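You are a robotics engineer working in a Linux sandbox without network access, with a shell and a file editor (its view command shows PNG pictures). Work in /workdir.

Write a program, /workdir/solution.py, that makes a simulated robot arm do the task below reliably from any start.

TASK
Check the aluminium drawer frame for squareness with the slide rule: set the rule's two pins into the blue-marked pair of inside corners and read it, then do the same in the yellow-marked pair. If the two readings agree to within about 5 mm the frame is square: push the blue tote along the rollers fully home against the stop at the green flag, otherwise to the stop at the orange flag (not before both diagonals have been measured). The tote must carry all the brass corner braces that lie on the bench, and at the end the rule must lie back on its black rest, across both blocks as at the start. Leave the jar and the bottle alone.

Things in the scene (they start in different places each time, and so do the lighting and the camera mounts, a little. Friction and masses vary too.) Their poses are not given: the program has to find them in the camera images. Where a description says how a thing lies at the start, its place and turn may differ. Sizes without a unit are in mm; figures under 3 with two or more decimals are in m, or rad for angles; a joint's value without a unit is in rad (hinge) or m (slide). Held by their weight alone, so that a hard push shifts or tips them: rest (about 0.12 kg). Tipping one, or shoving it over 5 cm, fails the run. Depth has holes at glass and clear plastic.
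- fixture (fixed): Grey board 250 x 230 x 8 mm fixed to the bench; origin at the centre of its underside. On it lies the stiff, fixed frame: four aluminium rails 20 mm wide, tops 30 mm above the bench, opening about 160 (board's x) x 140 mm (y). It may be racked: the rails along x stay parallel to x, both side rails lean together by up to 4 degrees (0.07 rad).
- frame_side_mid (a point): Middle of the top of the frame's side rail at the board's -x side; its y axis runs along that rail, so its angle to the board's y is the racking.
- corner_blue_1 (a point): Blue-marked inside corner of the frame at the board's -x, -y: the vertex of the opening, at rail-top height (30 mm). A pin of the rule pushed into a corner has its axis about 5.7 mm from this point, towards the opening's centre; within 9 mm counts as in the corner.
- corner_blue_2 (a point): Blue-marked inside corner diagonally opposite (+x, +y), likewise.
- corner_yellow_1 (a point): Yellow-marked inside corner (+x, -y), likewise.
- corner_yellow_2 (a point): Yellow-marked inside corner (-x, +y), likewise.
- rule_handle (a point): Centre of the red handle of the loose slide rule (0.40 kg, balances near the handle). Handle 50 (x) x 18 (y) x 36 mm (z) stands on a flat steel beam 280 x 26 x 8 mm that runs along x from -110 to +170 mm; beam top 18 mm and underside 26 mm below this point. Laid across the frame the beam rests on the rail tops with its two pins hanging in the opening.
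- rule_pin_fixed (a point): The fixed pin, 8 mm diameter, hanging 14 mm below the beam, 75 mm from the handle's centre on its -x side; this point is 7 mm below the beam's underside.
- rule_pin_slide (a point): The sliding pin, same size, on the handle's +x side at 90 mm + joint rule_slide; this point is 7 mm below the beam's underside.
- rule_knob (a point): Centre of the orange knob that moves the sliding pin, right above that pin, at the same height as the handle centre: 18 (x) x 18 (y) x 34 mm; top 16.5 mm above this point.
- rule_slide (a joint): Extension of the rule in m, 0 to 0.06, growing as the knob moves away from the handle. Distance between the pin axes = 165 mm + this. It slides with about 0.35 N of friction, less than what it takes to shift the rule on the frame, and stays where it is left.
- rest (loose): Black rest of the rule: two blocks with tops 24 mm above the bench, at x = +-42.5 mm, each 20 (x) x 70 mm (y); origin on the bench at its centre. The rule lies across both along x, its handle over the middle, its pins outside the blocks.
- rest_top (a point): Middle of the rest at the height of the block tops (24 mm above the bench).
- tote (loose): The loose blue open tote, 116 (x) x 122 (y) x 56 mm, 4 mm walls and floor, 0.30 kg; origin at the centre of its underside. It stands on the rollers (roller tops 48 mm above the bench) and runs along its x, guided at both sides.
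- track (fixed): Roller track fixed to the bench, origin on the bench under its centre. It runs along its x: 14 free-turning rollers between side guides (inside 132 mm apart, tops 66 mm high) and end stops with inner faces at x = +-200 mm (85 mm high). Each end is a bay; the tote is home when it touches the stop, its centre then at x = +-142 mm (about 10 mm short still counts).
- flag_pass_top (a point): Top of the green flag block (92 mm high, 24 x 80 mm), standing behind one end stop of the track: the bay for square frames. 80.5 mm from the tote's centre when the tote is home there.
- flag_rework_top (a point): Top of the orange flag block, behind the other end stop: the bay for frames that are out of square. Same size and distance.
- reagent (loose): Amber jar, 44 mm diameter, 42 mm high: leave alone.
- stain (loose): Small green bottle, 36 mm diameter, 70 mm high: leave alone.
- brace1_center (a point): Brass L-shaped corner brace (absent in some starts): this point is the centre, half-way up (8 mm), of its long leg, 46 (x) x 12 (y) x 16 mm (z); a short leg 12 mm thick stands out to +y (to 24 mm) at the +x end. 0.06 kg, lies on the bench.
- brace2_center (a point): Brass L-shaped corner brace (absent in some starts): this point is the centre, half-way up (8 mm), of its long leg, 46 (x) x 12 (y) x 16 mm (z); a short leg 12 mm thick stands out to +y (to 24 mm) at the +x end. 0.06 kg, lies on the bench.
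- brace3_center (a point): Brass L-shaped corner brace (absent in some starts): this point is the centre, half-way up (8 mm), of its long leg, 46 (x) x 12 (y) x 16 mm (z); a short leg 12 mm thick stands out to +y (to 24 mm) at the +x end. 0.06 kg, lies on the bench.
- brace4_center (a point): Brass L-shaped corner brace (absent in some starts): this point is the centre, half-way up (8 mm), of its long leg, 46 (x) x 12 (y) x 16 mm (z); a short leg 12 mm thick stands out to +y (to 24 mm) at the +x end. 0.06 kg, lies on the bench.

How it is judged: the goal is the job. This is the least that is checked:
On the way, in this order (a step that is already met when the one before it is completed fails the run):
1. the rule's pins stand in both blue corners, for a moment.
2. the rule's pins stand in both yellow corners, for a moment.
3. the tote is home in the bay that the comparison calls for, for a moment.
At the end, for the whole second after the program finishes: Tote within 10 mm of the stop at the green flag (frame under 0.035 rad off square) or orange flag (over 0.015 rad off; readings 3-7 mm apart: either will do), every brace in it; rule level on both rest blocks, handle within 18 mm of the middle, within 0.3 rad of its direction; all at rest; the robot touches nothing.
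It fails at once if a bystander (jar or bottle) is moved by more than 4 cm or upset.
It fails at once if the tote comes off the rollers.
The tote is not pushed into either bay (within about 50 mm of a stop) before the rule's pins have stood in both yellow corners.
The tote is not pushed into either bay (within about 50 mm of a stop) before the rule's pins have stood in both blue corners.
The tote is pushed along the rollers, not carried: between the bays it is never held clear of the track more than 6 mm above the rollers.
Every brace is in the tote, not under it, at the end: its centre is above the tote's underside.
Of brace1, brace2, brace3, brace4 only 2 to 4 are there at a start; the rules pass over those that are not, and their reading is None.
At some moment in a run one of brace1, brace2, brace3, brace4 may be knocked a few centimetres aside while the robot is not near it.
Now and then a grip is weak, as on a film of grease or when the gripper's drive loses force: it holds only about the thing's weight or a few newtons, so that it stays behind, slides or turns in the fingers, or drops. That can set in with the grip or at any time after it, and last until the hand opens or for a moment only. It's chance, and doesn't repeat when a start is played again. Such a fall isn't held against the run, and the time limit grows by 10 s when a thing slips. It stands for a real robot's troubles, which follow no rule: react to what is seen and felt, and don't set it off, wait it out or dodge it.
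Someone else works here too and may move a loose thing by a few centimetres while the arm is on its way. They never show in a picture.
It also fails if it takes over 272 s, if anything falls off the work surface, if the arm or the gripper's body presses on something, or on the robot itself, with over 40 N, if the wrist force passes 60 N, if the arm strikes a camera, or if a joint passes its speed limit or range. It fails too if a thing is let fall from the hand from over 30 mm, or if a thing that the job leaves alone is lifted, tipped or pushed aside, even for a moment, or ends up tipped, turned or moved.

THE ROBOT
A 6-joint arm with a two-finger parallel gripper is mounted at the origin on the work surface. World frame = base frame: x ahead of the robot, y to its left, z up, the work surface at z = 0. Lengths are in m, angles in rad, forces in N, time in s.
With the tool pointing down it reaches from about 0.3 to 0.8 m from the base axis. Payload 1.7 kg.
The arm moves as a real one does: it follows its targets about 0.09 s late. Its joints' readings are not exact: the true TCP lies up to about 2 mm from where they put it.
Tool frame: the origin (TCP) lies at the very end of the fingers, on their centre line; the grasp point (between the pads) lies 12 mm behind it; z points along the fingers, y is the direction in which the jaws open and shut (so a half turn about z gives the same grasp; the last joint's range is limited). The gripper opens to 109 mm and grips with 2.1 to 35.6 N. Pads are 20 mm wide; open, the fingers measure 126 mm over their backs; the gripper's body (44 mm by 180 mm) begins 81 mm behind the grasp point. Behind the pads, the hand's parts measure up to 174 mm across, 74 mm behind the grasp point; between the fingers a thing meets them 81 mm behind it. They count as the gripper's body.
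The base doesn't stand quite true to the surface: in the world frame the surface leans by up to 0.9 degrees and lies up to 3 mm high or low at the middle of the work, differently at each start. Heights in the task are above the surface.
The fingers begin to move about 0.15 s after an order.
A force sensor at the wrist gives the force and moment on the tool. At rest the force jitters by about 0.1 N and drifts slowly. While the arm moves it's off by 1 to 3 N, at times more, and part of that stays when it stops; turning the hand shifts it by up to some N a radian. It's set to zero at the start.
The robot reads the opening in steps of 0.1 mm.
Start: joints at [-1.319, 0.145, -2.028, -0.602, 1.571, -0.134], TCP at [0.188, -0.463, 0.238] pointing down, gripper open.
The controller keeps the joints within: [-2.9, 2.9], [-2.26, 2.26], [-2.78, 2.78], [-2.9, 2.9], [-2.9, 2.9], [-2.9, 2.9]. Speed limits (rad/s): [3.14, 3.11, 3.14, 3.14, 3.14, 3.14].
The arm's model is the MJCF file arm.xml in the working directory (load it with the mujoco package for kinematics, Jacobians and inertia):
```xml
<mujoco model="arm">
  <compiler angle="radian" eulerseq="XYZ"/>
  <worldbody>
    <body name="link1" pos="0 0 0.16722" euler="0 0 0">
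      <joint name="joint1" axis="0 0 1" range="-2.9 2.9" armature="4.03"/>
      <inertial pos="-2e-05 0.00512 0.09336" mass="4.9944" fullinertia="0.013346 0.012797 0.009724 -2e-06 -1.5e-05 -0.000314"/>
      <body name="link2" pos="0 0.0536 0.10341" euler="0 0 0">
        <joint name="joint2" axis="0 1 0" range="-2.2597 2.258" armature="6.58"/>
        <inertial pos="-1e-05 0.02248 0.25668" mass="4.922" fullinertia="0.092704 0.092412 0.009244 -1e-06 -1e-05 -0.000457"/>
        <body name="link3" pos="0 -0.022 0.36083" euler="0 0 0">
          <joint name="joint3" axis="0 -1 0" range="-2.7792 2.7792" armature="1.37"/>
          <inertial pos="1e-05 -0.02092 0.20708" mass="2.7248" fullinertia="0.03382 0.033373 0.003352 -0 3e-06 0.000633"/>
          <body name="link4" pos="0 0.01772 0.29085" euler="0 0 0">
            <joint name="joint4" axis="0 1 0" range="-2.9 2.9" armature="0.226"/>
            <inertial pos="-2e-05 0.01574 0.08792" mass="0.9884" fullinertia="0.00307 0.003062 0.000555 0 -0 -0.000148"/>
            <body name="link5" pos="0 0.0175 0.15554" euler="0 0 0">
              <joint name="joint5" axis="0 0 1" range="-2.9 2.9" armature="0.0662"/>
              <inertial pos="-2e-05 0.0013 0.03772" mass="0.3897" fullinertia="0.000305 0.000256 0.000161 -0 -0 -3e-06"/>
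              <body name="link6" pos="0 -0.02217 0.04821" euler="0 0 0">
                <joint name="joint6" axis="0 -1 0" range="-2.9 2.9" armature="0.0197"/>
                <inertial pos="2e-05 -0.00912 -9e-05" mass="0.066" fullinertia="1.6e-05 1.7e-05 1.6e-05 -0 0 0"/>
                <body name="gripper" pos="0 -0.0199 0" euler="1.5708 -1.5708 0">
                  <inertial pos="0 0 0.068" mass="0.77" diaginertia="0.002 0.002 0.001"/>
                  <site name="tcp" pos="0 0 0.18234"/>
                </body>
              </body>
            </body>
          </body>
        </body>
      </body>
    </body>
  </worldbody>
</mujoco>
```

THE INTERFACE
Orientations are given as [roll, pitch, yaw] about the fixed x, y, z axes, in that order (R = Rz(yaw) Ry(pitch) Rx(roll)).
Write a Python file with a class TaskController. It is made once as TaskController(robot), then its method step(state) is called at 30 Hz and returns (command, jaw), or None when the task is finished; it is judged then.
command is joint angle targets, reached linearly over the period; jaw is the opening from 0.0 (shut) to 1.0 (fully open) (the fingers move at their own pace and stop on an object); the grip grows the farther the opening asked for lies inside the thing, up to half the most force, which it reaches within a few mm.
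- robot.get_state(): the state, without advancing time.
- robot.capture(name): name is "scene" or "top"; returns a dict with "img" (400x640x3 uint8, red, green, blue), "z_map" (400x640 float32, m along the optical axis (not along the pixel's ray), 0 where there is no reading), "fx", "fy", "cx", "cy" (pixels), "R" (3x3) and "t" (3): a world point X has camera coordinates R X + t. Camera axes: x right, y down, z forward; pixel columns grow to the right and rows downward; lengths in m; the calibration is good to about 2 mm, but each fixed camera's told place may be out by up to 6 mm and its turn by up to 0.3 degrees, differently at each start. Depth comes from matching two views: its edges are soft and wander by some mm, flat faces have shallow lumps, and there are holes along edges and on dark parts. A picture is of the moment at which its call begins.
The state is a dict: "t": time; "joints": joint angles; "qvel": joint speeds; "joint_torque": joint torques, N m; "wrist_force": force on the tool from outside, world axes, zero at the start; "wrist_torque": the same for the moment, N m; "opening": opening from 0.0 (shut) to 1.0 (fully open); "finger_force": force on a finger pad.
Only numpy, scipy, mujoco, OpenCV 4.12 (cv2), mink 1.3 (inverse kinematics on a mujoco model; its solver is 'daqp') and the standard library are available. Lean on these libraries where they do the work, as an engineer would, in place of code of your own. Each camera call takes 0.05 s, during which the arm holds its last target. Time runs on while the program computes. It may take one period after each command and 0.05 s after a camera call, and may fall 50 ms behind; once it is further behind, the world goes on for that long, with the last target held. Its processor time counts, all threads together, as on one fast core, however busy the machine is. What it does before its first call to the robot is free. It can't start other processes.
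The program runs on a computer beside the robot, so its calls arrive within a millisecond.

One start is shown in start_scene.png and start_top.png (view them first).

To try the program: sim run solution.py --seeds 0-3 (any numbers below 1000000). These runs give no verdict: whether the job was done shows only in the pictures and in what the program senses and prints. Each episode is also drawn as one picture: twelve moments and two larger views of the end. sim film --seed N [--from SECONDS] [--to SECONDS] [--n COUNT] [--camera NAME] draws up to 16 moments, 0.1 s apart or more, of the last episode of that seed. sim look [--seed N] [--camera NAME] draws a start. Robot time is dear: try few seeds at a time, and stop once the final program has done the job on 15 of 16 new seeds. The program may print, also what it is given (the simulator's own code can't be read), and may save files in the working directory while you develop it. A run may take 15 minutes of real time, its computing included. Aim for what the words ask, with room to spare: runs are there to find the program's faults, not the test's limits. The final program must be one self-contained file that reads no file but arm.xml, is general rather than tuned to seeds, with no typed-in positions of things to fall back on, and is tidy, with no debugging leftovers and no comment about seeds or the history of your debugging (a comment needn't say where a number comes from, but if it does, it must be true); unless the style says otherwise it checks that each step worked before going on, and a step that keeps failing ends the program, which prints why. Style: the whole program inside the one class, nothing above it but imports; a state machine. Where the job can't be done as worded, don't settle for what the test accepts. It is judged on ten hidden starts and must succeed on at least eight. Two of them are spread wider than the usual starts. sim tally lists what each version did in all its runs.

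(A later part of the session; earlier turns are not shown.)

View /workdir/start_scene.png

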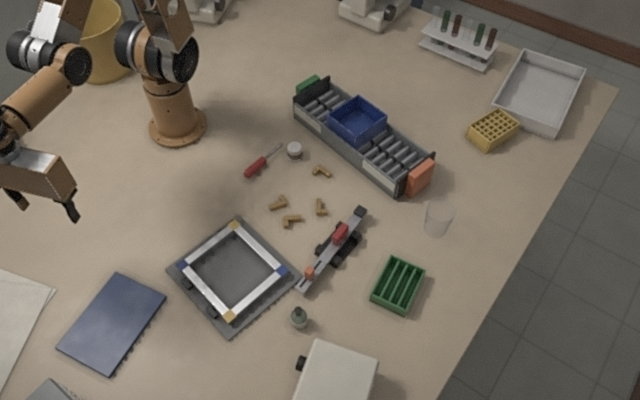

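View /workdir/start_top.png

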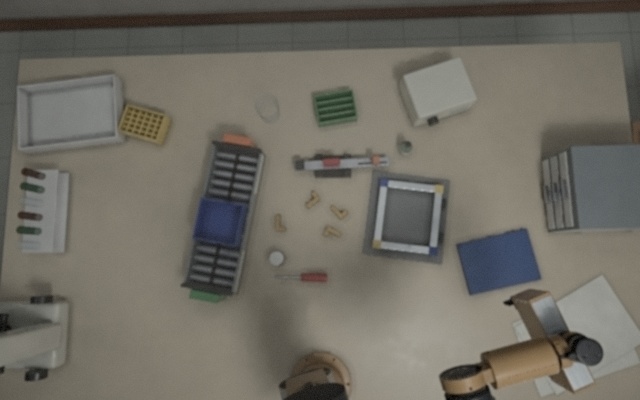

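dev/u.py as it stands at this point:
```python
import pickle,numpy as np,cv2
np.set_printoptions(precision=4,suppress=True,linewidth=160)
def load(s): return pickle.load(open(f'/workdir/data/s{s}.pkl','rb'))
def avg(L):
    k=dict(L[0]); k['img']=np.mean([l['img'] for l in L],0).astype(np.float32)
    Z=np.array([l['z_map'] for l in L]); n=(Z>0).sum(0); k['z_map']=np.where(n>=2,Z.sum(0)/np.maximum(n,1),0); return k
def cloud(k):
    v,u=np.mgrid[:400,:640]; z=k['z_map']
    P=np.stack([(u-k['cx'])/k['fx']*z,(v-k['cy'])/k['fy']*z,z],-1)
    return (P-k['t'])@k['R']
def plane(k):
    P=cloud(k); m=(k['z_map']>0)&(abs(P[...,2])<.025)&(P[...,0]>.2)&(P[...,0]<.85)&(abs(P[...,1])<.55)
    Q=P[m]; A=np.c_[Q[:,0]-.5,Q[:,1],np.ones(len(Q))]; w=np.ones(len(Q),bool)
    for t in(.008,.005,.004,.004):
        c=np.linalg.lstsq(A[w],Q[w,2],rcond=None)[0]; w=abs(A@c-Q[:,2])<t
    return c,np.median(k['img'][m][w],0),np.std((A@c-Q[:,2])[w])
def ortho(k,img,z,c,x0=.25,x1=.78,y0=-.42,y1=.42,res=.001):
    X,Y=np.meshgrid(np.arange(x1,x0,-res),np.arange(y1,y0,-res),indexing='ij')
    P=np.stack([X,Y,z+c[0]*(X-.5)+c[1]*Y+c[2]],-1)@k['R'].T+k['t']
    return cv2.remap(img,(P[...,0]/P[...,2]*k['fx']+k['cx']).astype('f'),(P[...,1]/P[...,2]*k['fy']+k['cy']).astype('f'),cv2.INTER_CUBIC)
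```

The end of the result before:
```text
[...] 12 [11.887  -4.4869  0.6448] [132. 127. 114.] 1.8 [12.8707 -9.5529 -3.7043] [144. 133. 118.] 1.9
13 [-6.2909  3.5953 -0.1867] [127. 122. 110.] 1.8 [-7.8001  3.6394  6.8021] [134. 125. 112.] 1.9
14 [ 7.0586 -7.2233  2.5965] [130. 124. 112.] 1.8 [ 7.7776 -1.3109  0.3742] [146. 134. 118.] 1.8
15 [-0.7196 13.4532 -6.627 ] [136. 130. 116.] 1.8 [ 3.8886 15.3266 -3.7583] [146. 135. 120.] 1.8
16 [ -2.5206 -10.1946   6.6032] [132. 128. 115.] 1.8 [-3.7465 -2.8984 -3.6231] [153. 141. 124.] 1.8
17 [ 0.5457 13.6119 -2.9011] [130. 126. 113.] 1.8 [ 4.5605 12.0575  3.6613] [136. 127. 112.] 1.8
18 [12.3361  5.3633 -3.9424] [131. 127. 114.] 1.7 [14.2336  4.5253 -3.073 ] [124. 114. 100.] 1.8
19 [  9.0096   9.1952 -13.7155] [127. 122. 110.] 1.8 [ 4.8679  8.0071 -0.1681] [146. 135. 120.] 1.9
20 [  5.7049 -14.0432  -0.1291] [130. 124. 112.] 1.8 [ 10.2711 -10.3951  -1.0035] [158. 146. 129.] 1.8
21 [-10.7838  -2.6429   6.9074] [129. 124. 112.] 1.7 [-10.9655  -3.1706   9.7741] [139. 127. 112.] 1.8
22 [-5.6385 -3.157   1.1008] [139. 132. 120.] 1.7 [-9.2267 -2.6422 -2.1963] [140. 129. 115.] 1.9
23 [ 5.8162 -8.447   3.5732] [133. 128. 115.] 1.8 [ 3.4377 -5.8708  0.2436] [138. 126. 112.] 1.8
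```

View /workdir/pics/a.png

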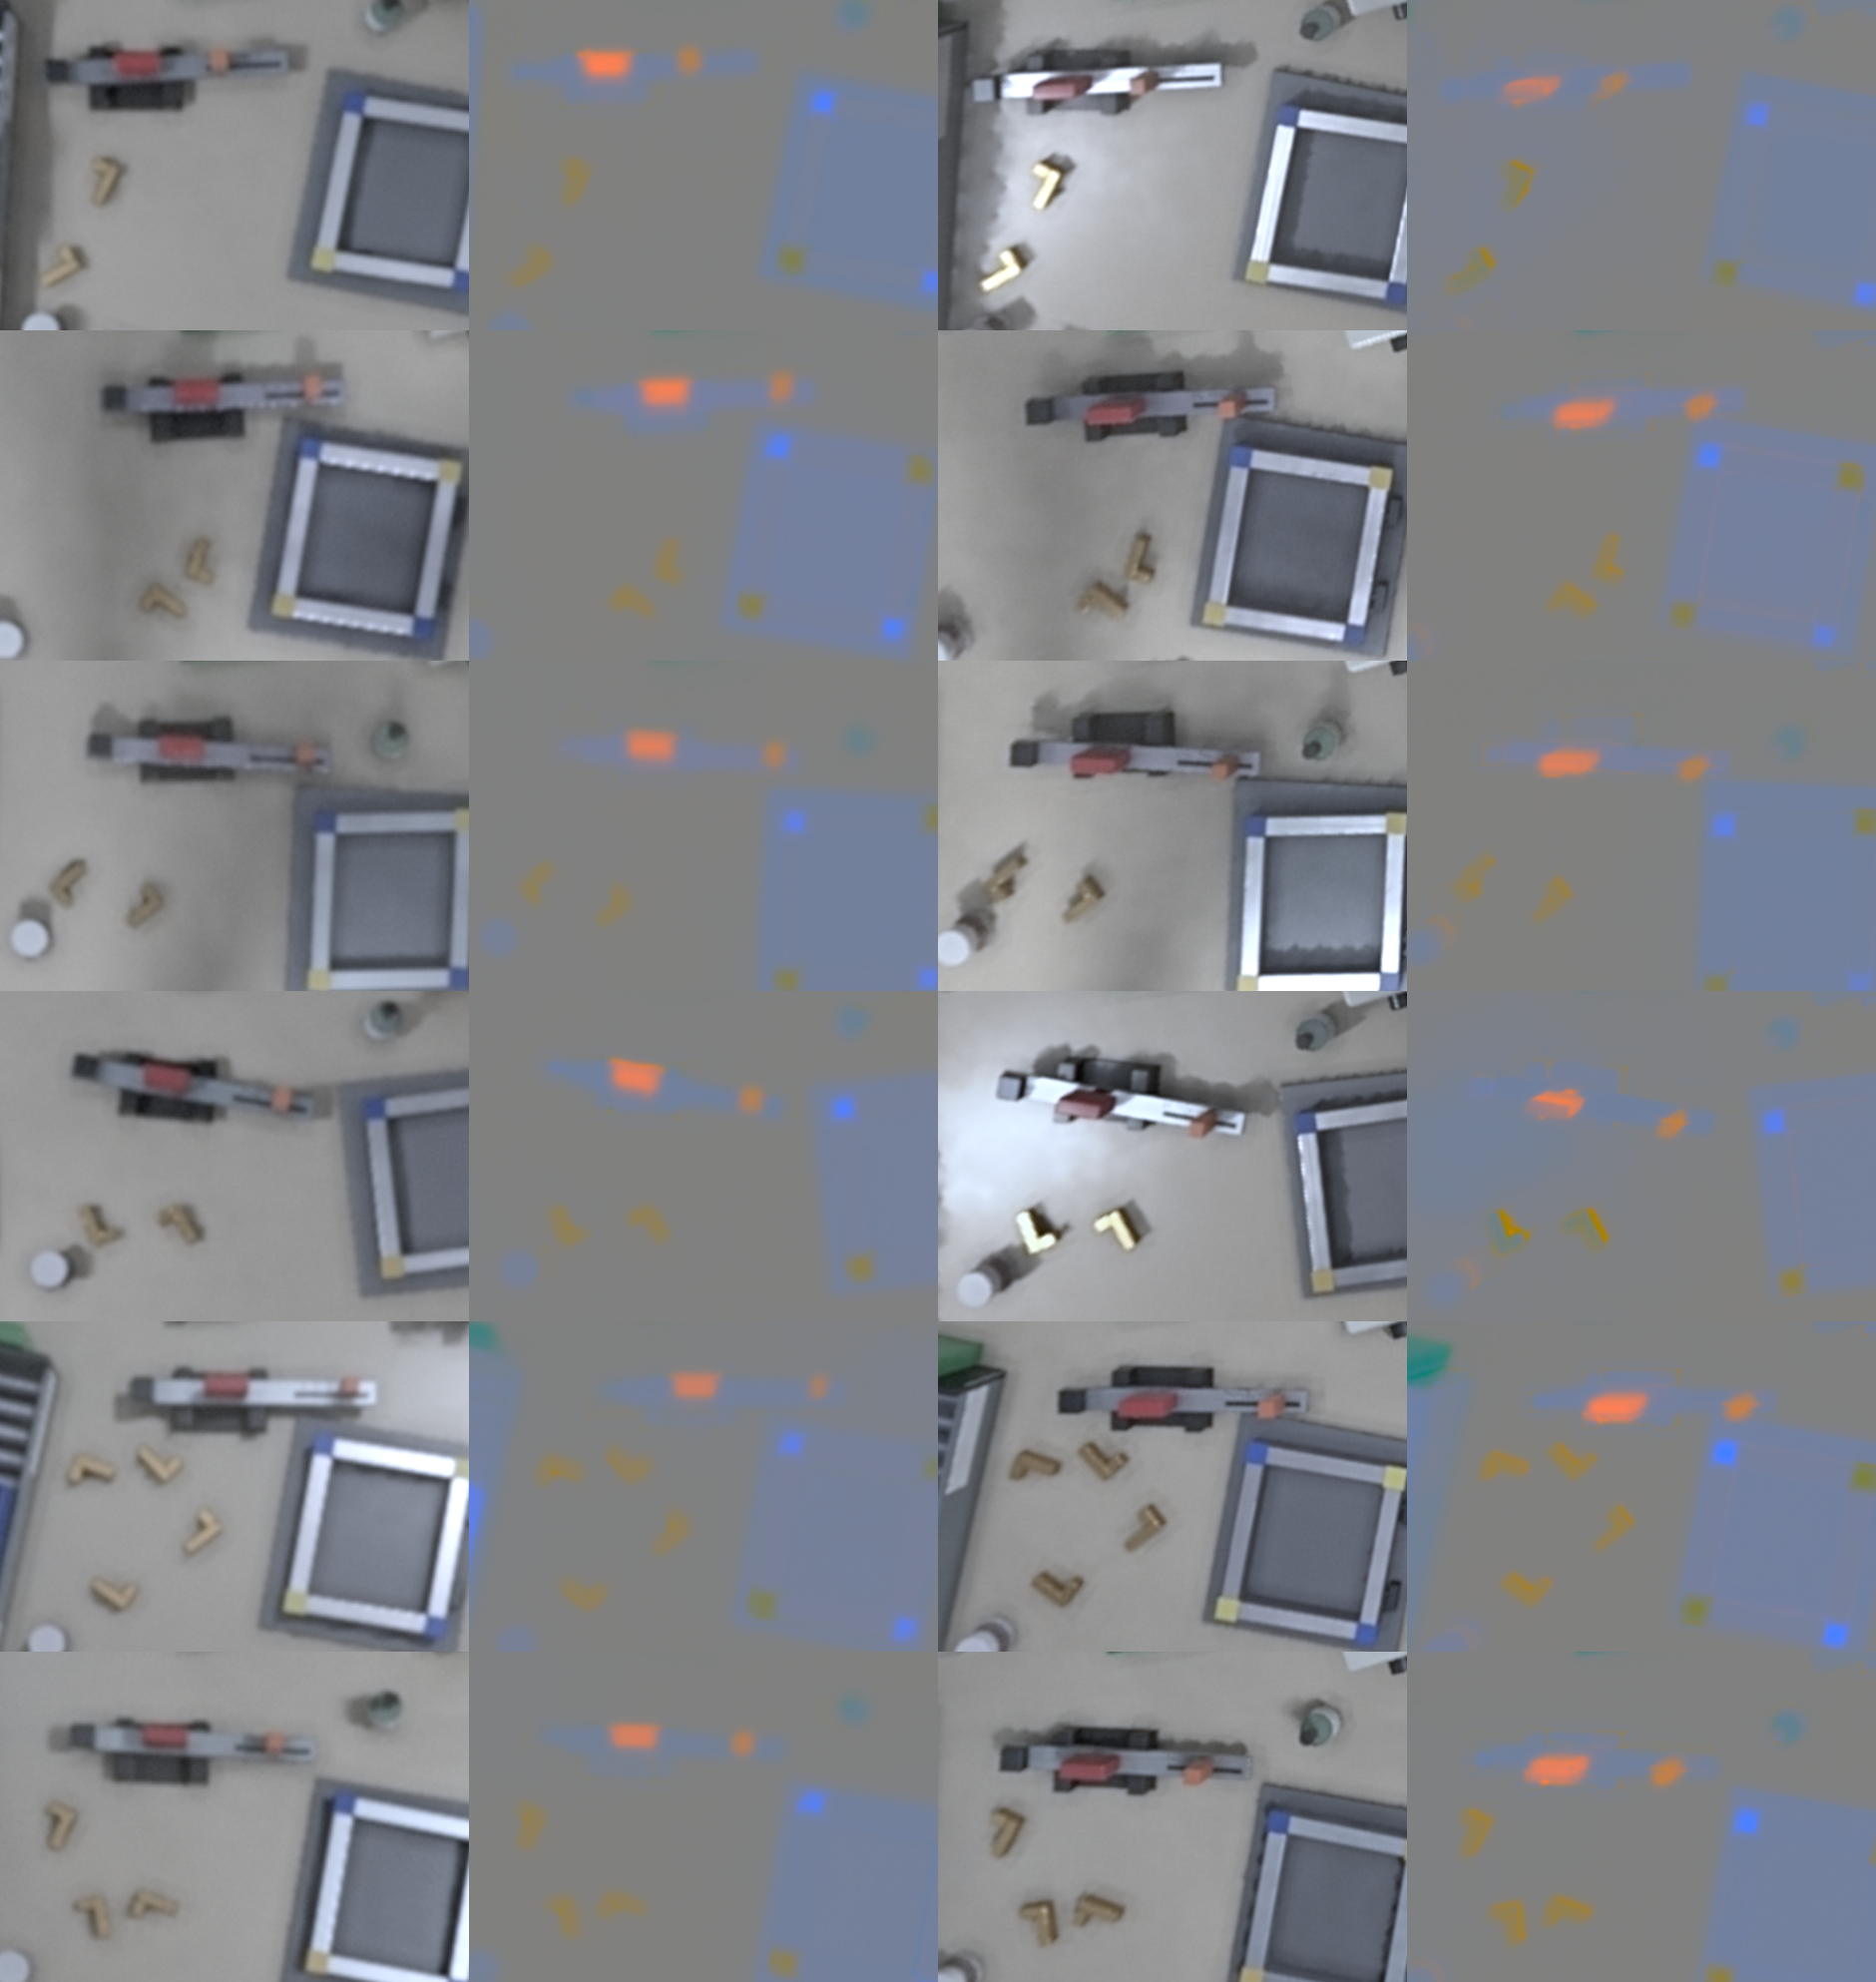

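```bash
cd /workdir; cat > dev/head.py <<'E'
import itertools
from types import SimpleNamespace

import cv2
import mujoco
import numpy as np
from scipy import ndimage
from scipy.spatial import cKDTree
from scipy.spatial.transform import Rotation


class TaskController:
    """Checks the frame's diagonals with the slide rule, loads the tote and sends it to its bay.

    A state machine: every `state_*` method is a generator that yields once per control
    period and returns the name of the next state. `inspect` looks at the bench after each
    action and chooses the next one from what it sees, so whatever slipped or was moved is
    taken up again from where it lies. All geometry is in the bench frame (z = 0 on the
    surface), in metres and radians.
    """

    class Retry(Exception):
        """A step did not work; look again and repeat it."""

    class Abort(Exception):
        """The job cannot go on."""

    DT = 1 / 30
    JAW_MAX = 0.109
    UP = np.array([0.0, 0.0, 1.0])
    CORNERS = np.array(list(itertools.product((-0.5, 0.5), repeat=3)))

    RAIL_TOP, RAIL_WIDTH, BOARD_TOP = 0.030, 0.020, 0.008
    REST_TOP, FLAG_TOP, FLAG_X = 0.024, 0.092, 0.2225
    TOTE_FLOOR, TOTE_RIM, TOTE_HALF, TOTE_HOME = 0.052, 0.104, 0.058, 0.142
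    HANDLE_RISE = 0.026                 # handle centre above the beam's underside
    PIN_X, KNOB_X, PIN_RADIUS = -0.075, 0.090, 0.004
E
cat > dev/vision.py <<'E'

    # ------------------------------------------------------------------ geometry

    @staticmethod
    def heading(yaw):
        return np.array([np.cos(yaw), np.sin(yaw), 0.0])

    @staticmethod
    def bearing(v):
        return np.arctan2(v[1], v[0])

    @staticmethod
    def wrap(angle, period=2 * np.pi):
        return (angle + period / 2) % period - period / 2

    @staticmethod
    def turn(yaw, pitch=0.0, roll=0.0):
        return Rotation.from_euler("xyz", [roll, pitch, yaw]).as_matrix()

    def box(self, origin, rot, centre, size):
        """The eight corners of a box given in the frame (origin, rot)."""
        return (self.CORNERS * size + centre) @ rot.T + origin

    # ------------------------------------------------------------------ cameras

    def mount_camera(self, name):
        """Fit the bench plane in a camera's depth and express the camera in that plane's frame.

        Returns the plane's normal as this camera sees it in the robot's frame."""
        shot = self.robot.capture(name)
        rows, cols = np.indices(shot["z_map"].shape)
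        rays = np.dstack([(cols - shot["cx"]) / shot["fx"], (rows - shot["cy"]) / shot["fy"],
                          np.ones(rows.shape)]).astype(np.float32)
        pts = (rays * shot["z_map"][..., None] - shot["t"]) @ shot["R"]
        reach = np.hypot(pts[..., 0], pts[..., 1])
        near = (shot["z_map"] > 0) & (abs(pts[..., 2]) < 0.03) & (pts[..., 0] > 0.2) & (reach < 0.9)
        flat = pts[near] - self.WORK_CENTRE
        design = np.c_[flat[:, :2], np.ones(len(flat))]
        keep = np.ones(len(flat), bool)
        for band in (0.008, 0.005, 0.004, 0.004):
            plane = np.linalg.lstsq(design[keep], flat[keep, 2], rcond=None)[0]
            keep = abs(design @ plane - flat[:, 2]) < band
        normal = np.array([-plane[0], -plane[1], 1.0])
        level = Rotation.align_vectors([self.UP], [normal])[0].as_matrix()
        eye = -shot["R"].T @ shot["t"] - self.WORK_CENTRE - plane[2] * self.UP
        self.cameras[name] = SimpleNamespace(
            rot=shot["R"] @ level.T, eye=level @ eye + self.WORK_CENTRE, scale=1.0, rays=rays,
            focal=np.array([shot["fx"], shot["fy"]]), centre=np.array([shot["cx"], shot["cy"]]),
            bench=np.flatnonzero(near)[keep][::20])
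        return normal

    def shift_camera(self, cam, seen, true):
        """Correct a camera by the plane similarity that takes the points `seen` to `true`."""
        a, b = seen[:, 0] + 1j * seen[:, 1], true[:, 0] + 1j * true[:, 1]
        gain = np.vdot(a - a.mean(), b - b.mean()) / np.vdot(a - a.mean(), a - a.mean())
        foot = (complex(*cam.eye[:2]) - a.mean()) * gain + b.mean()
        cam.eye = np.array([foot.real, foot.imag, cam.eye[2] * abs(gain)])
        cam.rot = cam.rot @ self.turn(np.angle(gain)).T
        cam.scale *= abs(gain)

    @staticmethod
    def project(cam, pts):
        local = (pts - cam.eye) @ cam.rot.T
        return local[..., :2] / local[..., 2:] * cam.focal + cam.centre

    def view(self, name, frames=2, hiding=()):
        """Average some pictures into colour maps, a point cloud and a mask of what the robot leaves clear."""
        cam = self.cameras[name]
        shots = [self.robot.capture(name) for _ in range(frames)]
        rgb = sum(s["img"].astype(np.float32) for s in shots) / frames
        rgb /= np.median(rgb.reshape(-1, 3)[cam.bench], axis=0)
        hits = sum((s["z_map"] > 0).astype(np.float32) for s in shots)
        depth = sum(s["z_map"] for s in shots) / np.maximum(hits, 1) * np.float32(cam.scale)
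        pts = (cam.rays * depth[..., None]) @ cam.rot.astype(np.float32) + cam.eye.astype(np.float32)
        pts[hits == 0] = np.nan
        hidden = (pts[..., 2] > 0.135).astype(np.uint8)
        for corners in (*self.hand_boxes(), *hiding):
            cv2.fillConvexPoly(hidden, cv2.convexHull(self.project(cam, corners).round().astype(np.int32)), 1)
        r, g, b = cv2.split(rgb)
        return SimpleNamespace(
            cam=cam, rgb=rgb, pts=pts, height=pts[..., 2], clear=cv2.dilate(hidden, np.ones((3, 3))) == 0,
            red=r - g + 0.4 * (b - g), yellow=(r + g) / 2 - b, green=g - np.maximum(r, b),
            dark=np.clip((0.65 - g) / 0.25, 0, 1))

    def blobs(self, view, mask, least):
        """Connected patches of a mask within reach: their centre, area in square metres and points."""
        labels, _ = ndimage.label(mask & view.clear & np.isfinite(view.height))
        found = []
        for index, window in enumerate(ndimage.find_objects(labels), 1):
            inside = labels[window] == index
            if inside.sum() < least:
                continue
            pts = view.pts[window][inside].astype(float)
            at = np.median(pts, axis=0)
            if at[0] > 0.1 and 0.2 < np.hypot(*at[:2]) < 0.9 and at[2] > -0.01:
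                pixel = np.linalg.norm(at - view.cam.eye) / view.cam.focal[0]
                found.append(SimpleNamespace(at=at, area=len(pts) * pixel ** 2, pts=pts,
                                             rgb=view.rgb[window][inside].mean(axis=0)))
        return found

    def draw(self, cam, boxes, origin, shape, blur):
        """How much of each pixel the boxes' upper faces and their sides cover, blurred like the camera."""
        fine = 4
        canvas = np.zeros((shape[0] * fine, shape[1] * fine, 3), np.uint8)
        outlines = [(((self.project(cam, b) - origin + 0.5) * fine - 0.5) * 16).round().astype(np.int32)
                    for b in boxes]
        for outline in outlines:
            cv2.fillConvexPoly(canvas, cv2.convexHull(outline), (0, 255, 0), cv2.LINE_8, 4)
        for outline, corners in zip(outlines, boxes):
            upper = outline[np.argsort(corners[:, 2])[4:]]
            cv2.fillConvexPoly(canvas, cv2.convexHull(upper), (255, 0, 0), cv2.LINE_8, 4)
        cover = cv2.resize(canvas, shape[::-1], interpolation=cv2.INTER_AREA)[..., :2]
        return cv2.GaussianBlur(cover.astype(np.float32) / 255, (0, 0), blur)

    def fit(self, views, maps, model, guesses, steps, margin=5, blur=1.5, rounds=5):
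        """Fit a box model to colour maps by Gauss-Newton, from the most promising guesses.

        `model(pose)` gives a list of parts, each a list of boxes of one colour. The strength of
        each part's top and sides is solved for, since it depends on the light. Pose entries whose
        step is 0 stay fixed. Returns the pose, the share of the maps' variance that it explains,
        the weakest part's strength and the share of that part which is in sight."""
        guesses, steps = np.atleast_2d(guesses).astype(float), np.asarray(steps, float)
        spans = [np.array(parts).reshape(len(guesses), -1, 3) for parts in zip(*map(model, guesses))]
        patches = []
        for view, image in zip(views, maps):
            for part, span in enumerate(spans):
                pixels = self.project(view.cam, span.reshape(-1, 3))
                size = np.array(image.shape[::-1])
                low = np.clip(np.floor(pixels.min(axis=0)).astype(int) - margin, 0, size - 2)
                high = np.clip(np.ceil(pixels.max(axis=0)).astype(int) + margin, low + 2, size)
                window = np.s_[low[1]:high[1], low[0]:high[0]]
                patches.append((view.cam, part, low, image[window], view.clear[window]))

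        def compare(pose):
            parts, errors = model(pose), []
            strength, sight = np.zeros((2, len(spans)))
            for cam, part, low, image, clear in patches:
                cover = self.draw(cam, parts[part], low, image.shape, blur)
                basis, data = np.c_[cover[clear], np.ones(clear.sum())], image[clear]
                gains = np.linalg.solve(basis.T @ basis + 1e-3 * np.eye(3), basis.T @ data)
                gains[:2] = np.maximum(gains[:2], 0)
                errors.append(data - basis @ gains)
                seen = basis[:, :2].sum(axis=0)
                strength[part] = max(strength[part], gains[:2] @ seen / (seen.sum() + 1e-6))
                sight[part] = max(sight[part], seen.sum() / (cover.sum() + 1e-6))
            return np.concatenate(errors), strength, sight

        def cost(pose):
            return np.sum(compare(pose)[0] ** 2)

        def refine(pose):
            moves = np.diag(steps)[steps > 0]
            for _ in range(rounds):
                slope = np.array([compare(pose + m)[0] - compare(pose - m)[0] for m in moves]) / 2
                normal = slope @ slope.T
                damping = (1e-3 * np.trace(normal) / len(moves) + 1e-9) * np.eye(len(moves))
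                change = np.clip(-np.linalg.solve(normal + damping, slope @ compare(pose)[0]), -4, 4)
                pose = pose + change @ moves
                if abs(change).max() < 0.1:
                    break
            return pose

        pose = min(map(refine, sorted(guesses, key=cost)[:3]), key=cost)
        errors, strength, sight = compare(pose)
        spread = sum(np.var(image[clear]) * clear.sum() for *_, image, clear in patches if clear.any())
        weakest = np.argmin(strength)
        return SimpleNamespace(pose=pose, score=1 - errors @ errors / (spread + 1e-9),
                               strength=strength[weakest], sight=sight[weakest])

    # ------------------------------------------------------------------ finding things

    def find_marks(self, view):
        """Centres of the frame's corner marks: blue, blue, yellow, yellow."""
        level = (view.height > 0.016) & (view.height < 0.042)
        blue, yellow = ([b.at for b in self.blobs(view, mask & level, 6) if b.area < 0.0012]
                        for mask in (view.yellow < -0.28, view.yellow > 0.08))

        def misfit(marks):
            a, b, c, d = np.array(marks)[:, :2]
            sides = sorted(np.linalg.norm([a - c, a - d], axis=1))
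            return np.linalg.norm(a + b - c - d) + abs(sides[0] - 0.16) + abs(sides[1] - 0.18)

        sets = [b + y for b in itertools.combinations(blue, 2) for y in itertools.combinations(yellow, 2)]
        if not sets or misfit(min(sets, key=misfit)) > 0.05:
            raise self.Retry("the frame's four corner marks are not in sight")
        rough = np.array(min(sets, key=misfit))
        col, row = self.project(view.cam, rough.mean(axis=0)).astype(int)
        grey = np.median(view.rgb[row - 10:row + 10, col - 10:col + 10], axis=(0, 1))
        tint = (view.rgb * (grey.mean() / grey)) @ np.float32([0.5, 0.5, -1])
        rot = self.turn(self.bearing(rough[0] - rough[2]))

        def mark(pose):
            return [[self.box(pose, rot, 0, (self.RAIL_WIDTH, self.RAIL_WIDTH, 0.0005))]]

        return np.array([self.fit([view], [sign * tint], mark, [*at[:2], self.RAIL_TOP], [1e-3, 1e-3, 0]).pose
                         for at, sign in zip(rough, (-1, -1, 1, 1))])

    def find_flags(self, view):
        """Centres of the tops of the green and the orange flag."""
        tall = (view.height > 0.075) & (view.height < 0.11)
        green, orange = ([b.pts.mean(axis=0) for b in self.blobs(view, mask & tall, 30)]
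                         for mask in (view.green > 0.12, view.red > 0.16))

        def misfit(pair):
            return abs(np.linalg.norm(pair[0] - pair[1]) - 2 * self.FLAG_X)

        pairs = list(itertools.product(green, orange))
        if not pairs or misfit(min(pairs, key=misfit)) > 0.03:
            raise self.Retry("the two flags are not in sight")
        rough = min(pairs, key=misfit)
        rot = self.turn(self.bearing(rough[0] - rough[1]))

        def flag(pose):
            return [[self.box(pose, rot, (0, 0, -self.FLAG_TOP / 2), (0.024, 0.080, self.FLAG_TOP))]]

        return np.array([self.fit([view], [image], flag, [*at[:2], self.FLAG_TOP], [1e-3, 1e-3, 0]).pose
                         for at, image in zip(rough, (view.green, view.red))])

    def fit_tote(self, views, guess):
        def tote(pose):
            return [[self.box(np.r_[pose[:2], 0], self.turn(pose[2]), (0, 0, 0.080), (0.116, 0.122, 0.048))]]

        maps = [np.clip((-v.yellow / (v.rgb[..., 2] + 0.1) - 0.15) / 0.25, 0, 1) for v in views]
        return self.fit(views, maps, tote, guess, [1e-3, 1e-3, 0], blur=1.0)

    def find_tote(self, views):
        top = views[0]
        blue = [b for b in self.blobs(top, (top.yellow < -0.25) & (top.height > 0.04), 200)
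                if abs((b.at - self.track.centre) @ self.track.across) < 0.04]
        if not blue:
            raise self.Retry("the tote is not in sight on the track")
        rough = max(blue, key=lambda b: b.area).at
        return np.r_[self.fit_tote(views, [*rough[:2], self.track.yaw]).pose[:2], 0]

    def rule_parts(self, pose):
        """Handle and knob of a rule at pose = (x, y, z, yaw, pitch, roll, extension)."""
        rot = self.turn(*pose[3:6])
        return [[self.box(pose[:3], rot, 0, (0.050, 0.018, 0.036))],
                [self.box(pose[:3], rot, (self.KNOB_X + pose[6], 0, -0.0005), (0.018, 0.018, 0.034))]]

    def find_rule(self, views):
        """Pose of the rule, whether it stands upright or has fallen on its side."""
        top = views[0]
        reddish = self.blobs(top, (top.red > 0.15) & (top.height < 0.11), 8)
        handles = [b for b in reddish if 0.0007 < b.area < 0.0035 and b.rgb[2] > 0.88 * b.rgb[1]]
        knobs = [b for b in reddish if b.area < 0.0012]
        fits = []
        for handle, knob in itertools.product(handles, knobs):
            span = knob.at - handle.at
            length = np.linalg.norm(span)
            if self.KNOB_X - 0.012 < length < self.KNOB_X + 0.072:
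                guess = [*(handle.at - 0.01 * self.UP), self.bearing(span), 0, 0, length - self.KNOB_X]
                fits.append(self.fit(views, [v.red for v in views], self.rule_parts, guess,
                                     [1e-3, 1e-3, 1e-3, 0.01, 0.01, 0, 1e-3], margin=7, rounds=8))
        if not fits or max(f.score for f in fits) < 0.6:
            raise self.Retry("the rule is not in sight")
        best = max(fits, key=lambda f: f.score)
        self.note("rule score", best.score, best.strength)
        return best.pose

    def brace_parts(self, pose):
        """Both legs of a brace at pose = (x, y, z of its underside, yaw, side of the short leg)."""
        rot = self.turn(pose[3])
        return [[self.box(pose[:3], rot, (0, 0, 0.008), (0.046, 0.012, 0.016)),
                 self.box(pose[:3], rot, (0.017, 0.015 * pose[4], 0.008), (0.012, 0.018, 0.016))]]

    def fit_brace(self, views, guesses):
        return self.fit(views, [v.yellow for v in views], self.brace_parts, guesses,
                        [1e-3, 1e-3, 0, 0.05, 0], margin=3)

    def find_brass(self, top):
        """Brass-coloured patches that stand a little above the surface, other than the frame's marks."""
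        brass = (top.yellow > 0.08) & (top.red < 0.4 * top.yellow + 0.03) & (top.height < 0.1)
        return [b for b in self.blobs(top, brass, 25)
                if b.area < 0.006 and np.percentile(b.pts[:, 2], 90) > 0.006
                and np.linalg.norm(self.marks - b.at, axis=1).min() > 0.015]

    def locate_brace(self, views, patch):
        centre = patch.pts.mean(axis=0)
        guesses = [[*(centre - self.turn(yaw) @ (0.0048, 0.0042 * side, 0))[:2], 0, yaw, side]
                   for yaw in np.arange(0, 2 * np.pi, np.pi / 8) for side in (1, -1)]
        return self.fit_brace(views, guesses)
E
cat > dev/tv.py <<'E'
import sys,time; sys.path.insert(0,'/workdir/dev')
from u import *
src=open('/workdir/dev/head.py').read()+"    WORK_CENTRE=np.array([.5,0,0])\n    def hand_boxes(s): return []\n    def note(s,*a): pass\n"+open('/workdir/dev/vision.py').read()
exec(src)
class R:
    def __init__(s,d): s.d=d; s.i=0
    def capture(s,n): s.i+=1; return s.d[n][s.i%len(s.d[n])]
tiles=[]
for s in range(24):
    c=TaskController(); c.robot=R(load(s)); c.cameras={}; t0=time.process_time()
    for n in('top','scene'): c.mount_camera(n)
    V=[c.view(n,3) for n in('top','scene')]
    M=[c.find_marks(v) for v in V]; F=[c.find_flags(v) for v in V]
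    # order
    M[1]=M[1][[np.argmin(np.linalg.norm(M[1]-m,axis=1)) for m in M[0]]]
    dg=[[np.linalg.norm(m[0]-m[1])*1e3,np.linalg.norm(m[2]-m[3])*1e3] for m in M]
    A=[np.r_[m,f] for m,f in zip(M,F)]; mean=(A[0]+A[1])/2
    dd=(A[1]-A[0])[:,:2]*1e3
    for v,a in zip(V,A): c.shift_camera(v.cam,a,mean)
    V=[c.view(n,2) for n in('top','scene')]
    c.marks=mean[:4]; ax=mean[4]-mean[5]; yaw=c.bearing(ax)
    c.track=SimpleNamespace(centre=mean[4:].mean(0),yaw=yaw,across=c.heading(yaw+np.pi/2))
    t1=time.process_time()
    tote=c.find_tote(V); rule=c.find_rule(V); t2=time.process_time()
    P=c.find_brass(V[0]); B=[c.locate_brace(V,p) for p in P]; t3=time.process_time()
    np.set_printoptions(precision=1)
    print(s,'diag',np.array(dg).ravel(),'dif %.1f %.1f'%(dg[0][0]-dg[0][1],dg[1][0]-dg[1][1]),'off',dd[:4].mean(0),(dd-dd[:4].mean(0)).ravel(),'fl %.1f %.1f'%tuple(np.linalg.norm(f[0]-f[1])*1e3 for f in F))
    print('    tote',np.array([(tote-c.track.centre)@c.heading(yaw),(tote-c.track.centre)@c.track.across])*1e3,'rule',rule*1e3,'t %.2f %.2f %.2f'%(t1-t0,t2-t1,t3-t2),[('%.2f %.2f %d %d'%(b.score,b.strength,b.pose[4],p.area*1e6)) for b,p in zip(B,P)])
    for b in B:
        t=[]
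        for v in V:
            u=c.project(v.cam,b.pose[:3]).astype(int)-16
            im=cv2.resize(np.clip(v.rgb[u[1]:u[1]+32,u[0]:u[0]+32,::-1]*150,0,255).astype(np.uint8),None,fx=4,fy=4,interpolation=cv2.INTER_CUBIC)
            for bx in c.brace_parts(b.pose)[0]: cv2.polylines(im,[cv2.convexHull(((c.project(v.cam,bx[1::2])-u+.5)*4-.5).round().astype(np.int32))],1,(255,0,0))
            t.append(im)
        tiles.append(np.hstack(t))
while len(tiles)%7: tiles.append(tiles[0]*0)
cv2.imwrite('/workdir/pics/a.png',np.vstack([np.hstack(tiles[i:i+7]) for i in range(0,len(tiles),7)]))
E
python dev/tv.py
```

View /workdir/pics/a.png

```text
0 diag [238.9 248.  233.6 248.9] dif -9.1 -15.3 off [-8.3 -0.5] [-1.4 -1.4  3.3  1.2 -0.4 -0.  -1.5  0.2  3.9 -3.1  4.4 -7.4] fl 443.9 443.2
    tote [-13.5  -0.4] rule [  652.8    38.5    46.1 -1514.8    12.5     0.      1.5] t 1.02 0.39 0.42 ['0.95 0.34 1 1237', '0.89 0.29 1 1294']
Traceback (most recent call last):
  File "/workdir/dev/tv.py", line 13, in <module>
    M=[c.find_marks(v) for v in V]; F=[c.find_flags(v) for v in V]
       ~~~~~~~~~~~~^^^
  File "<string>", line 225, in find_marks
TaskController.Retry: the frame's four corner marks are not in sight
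```

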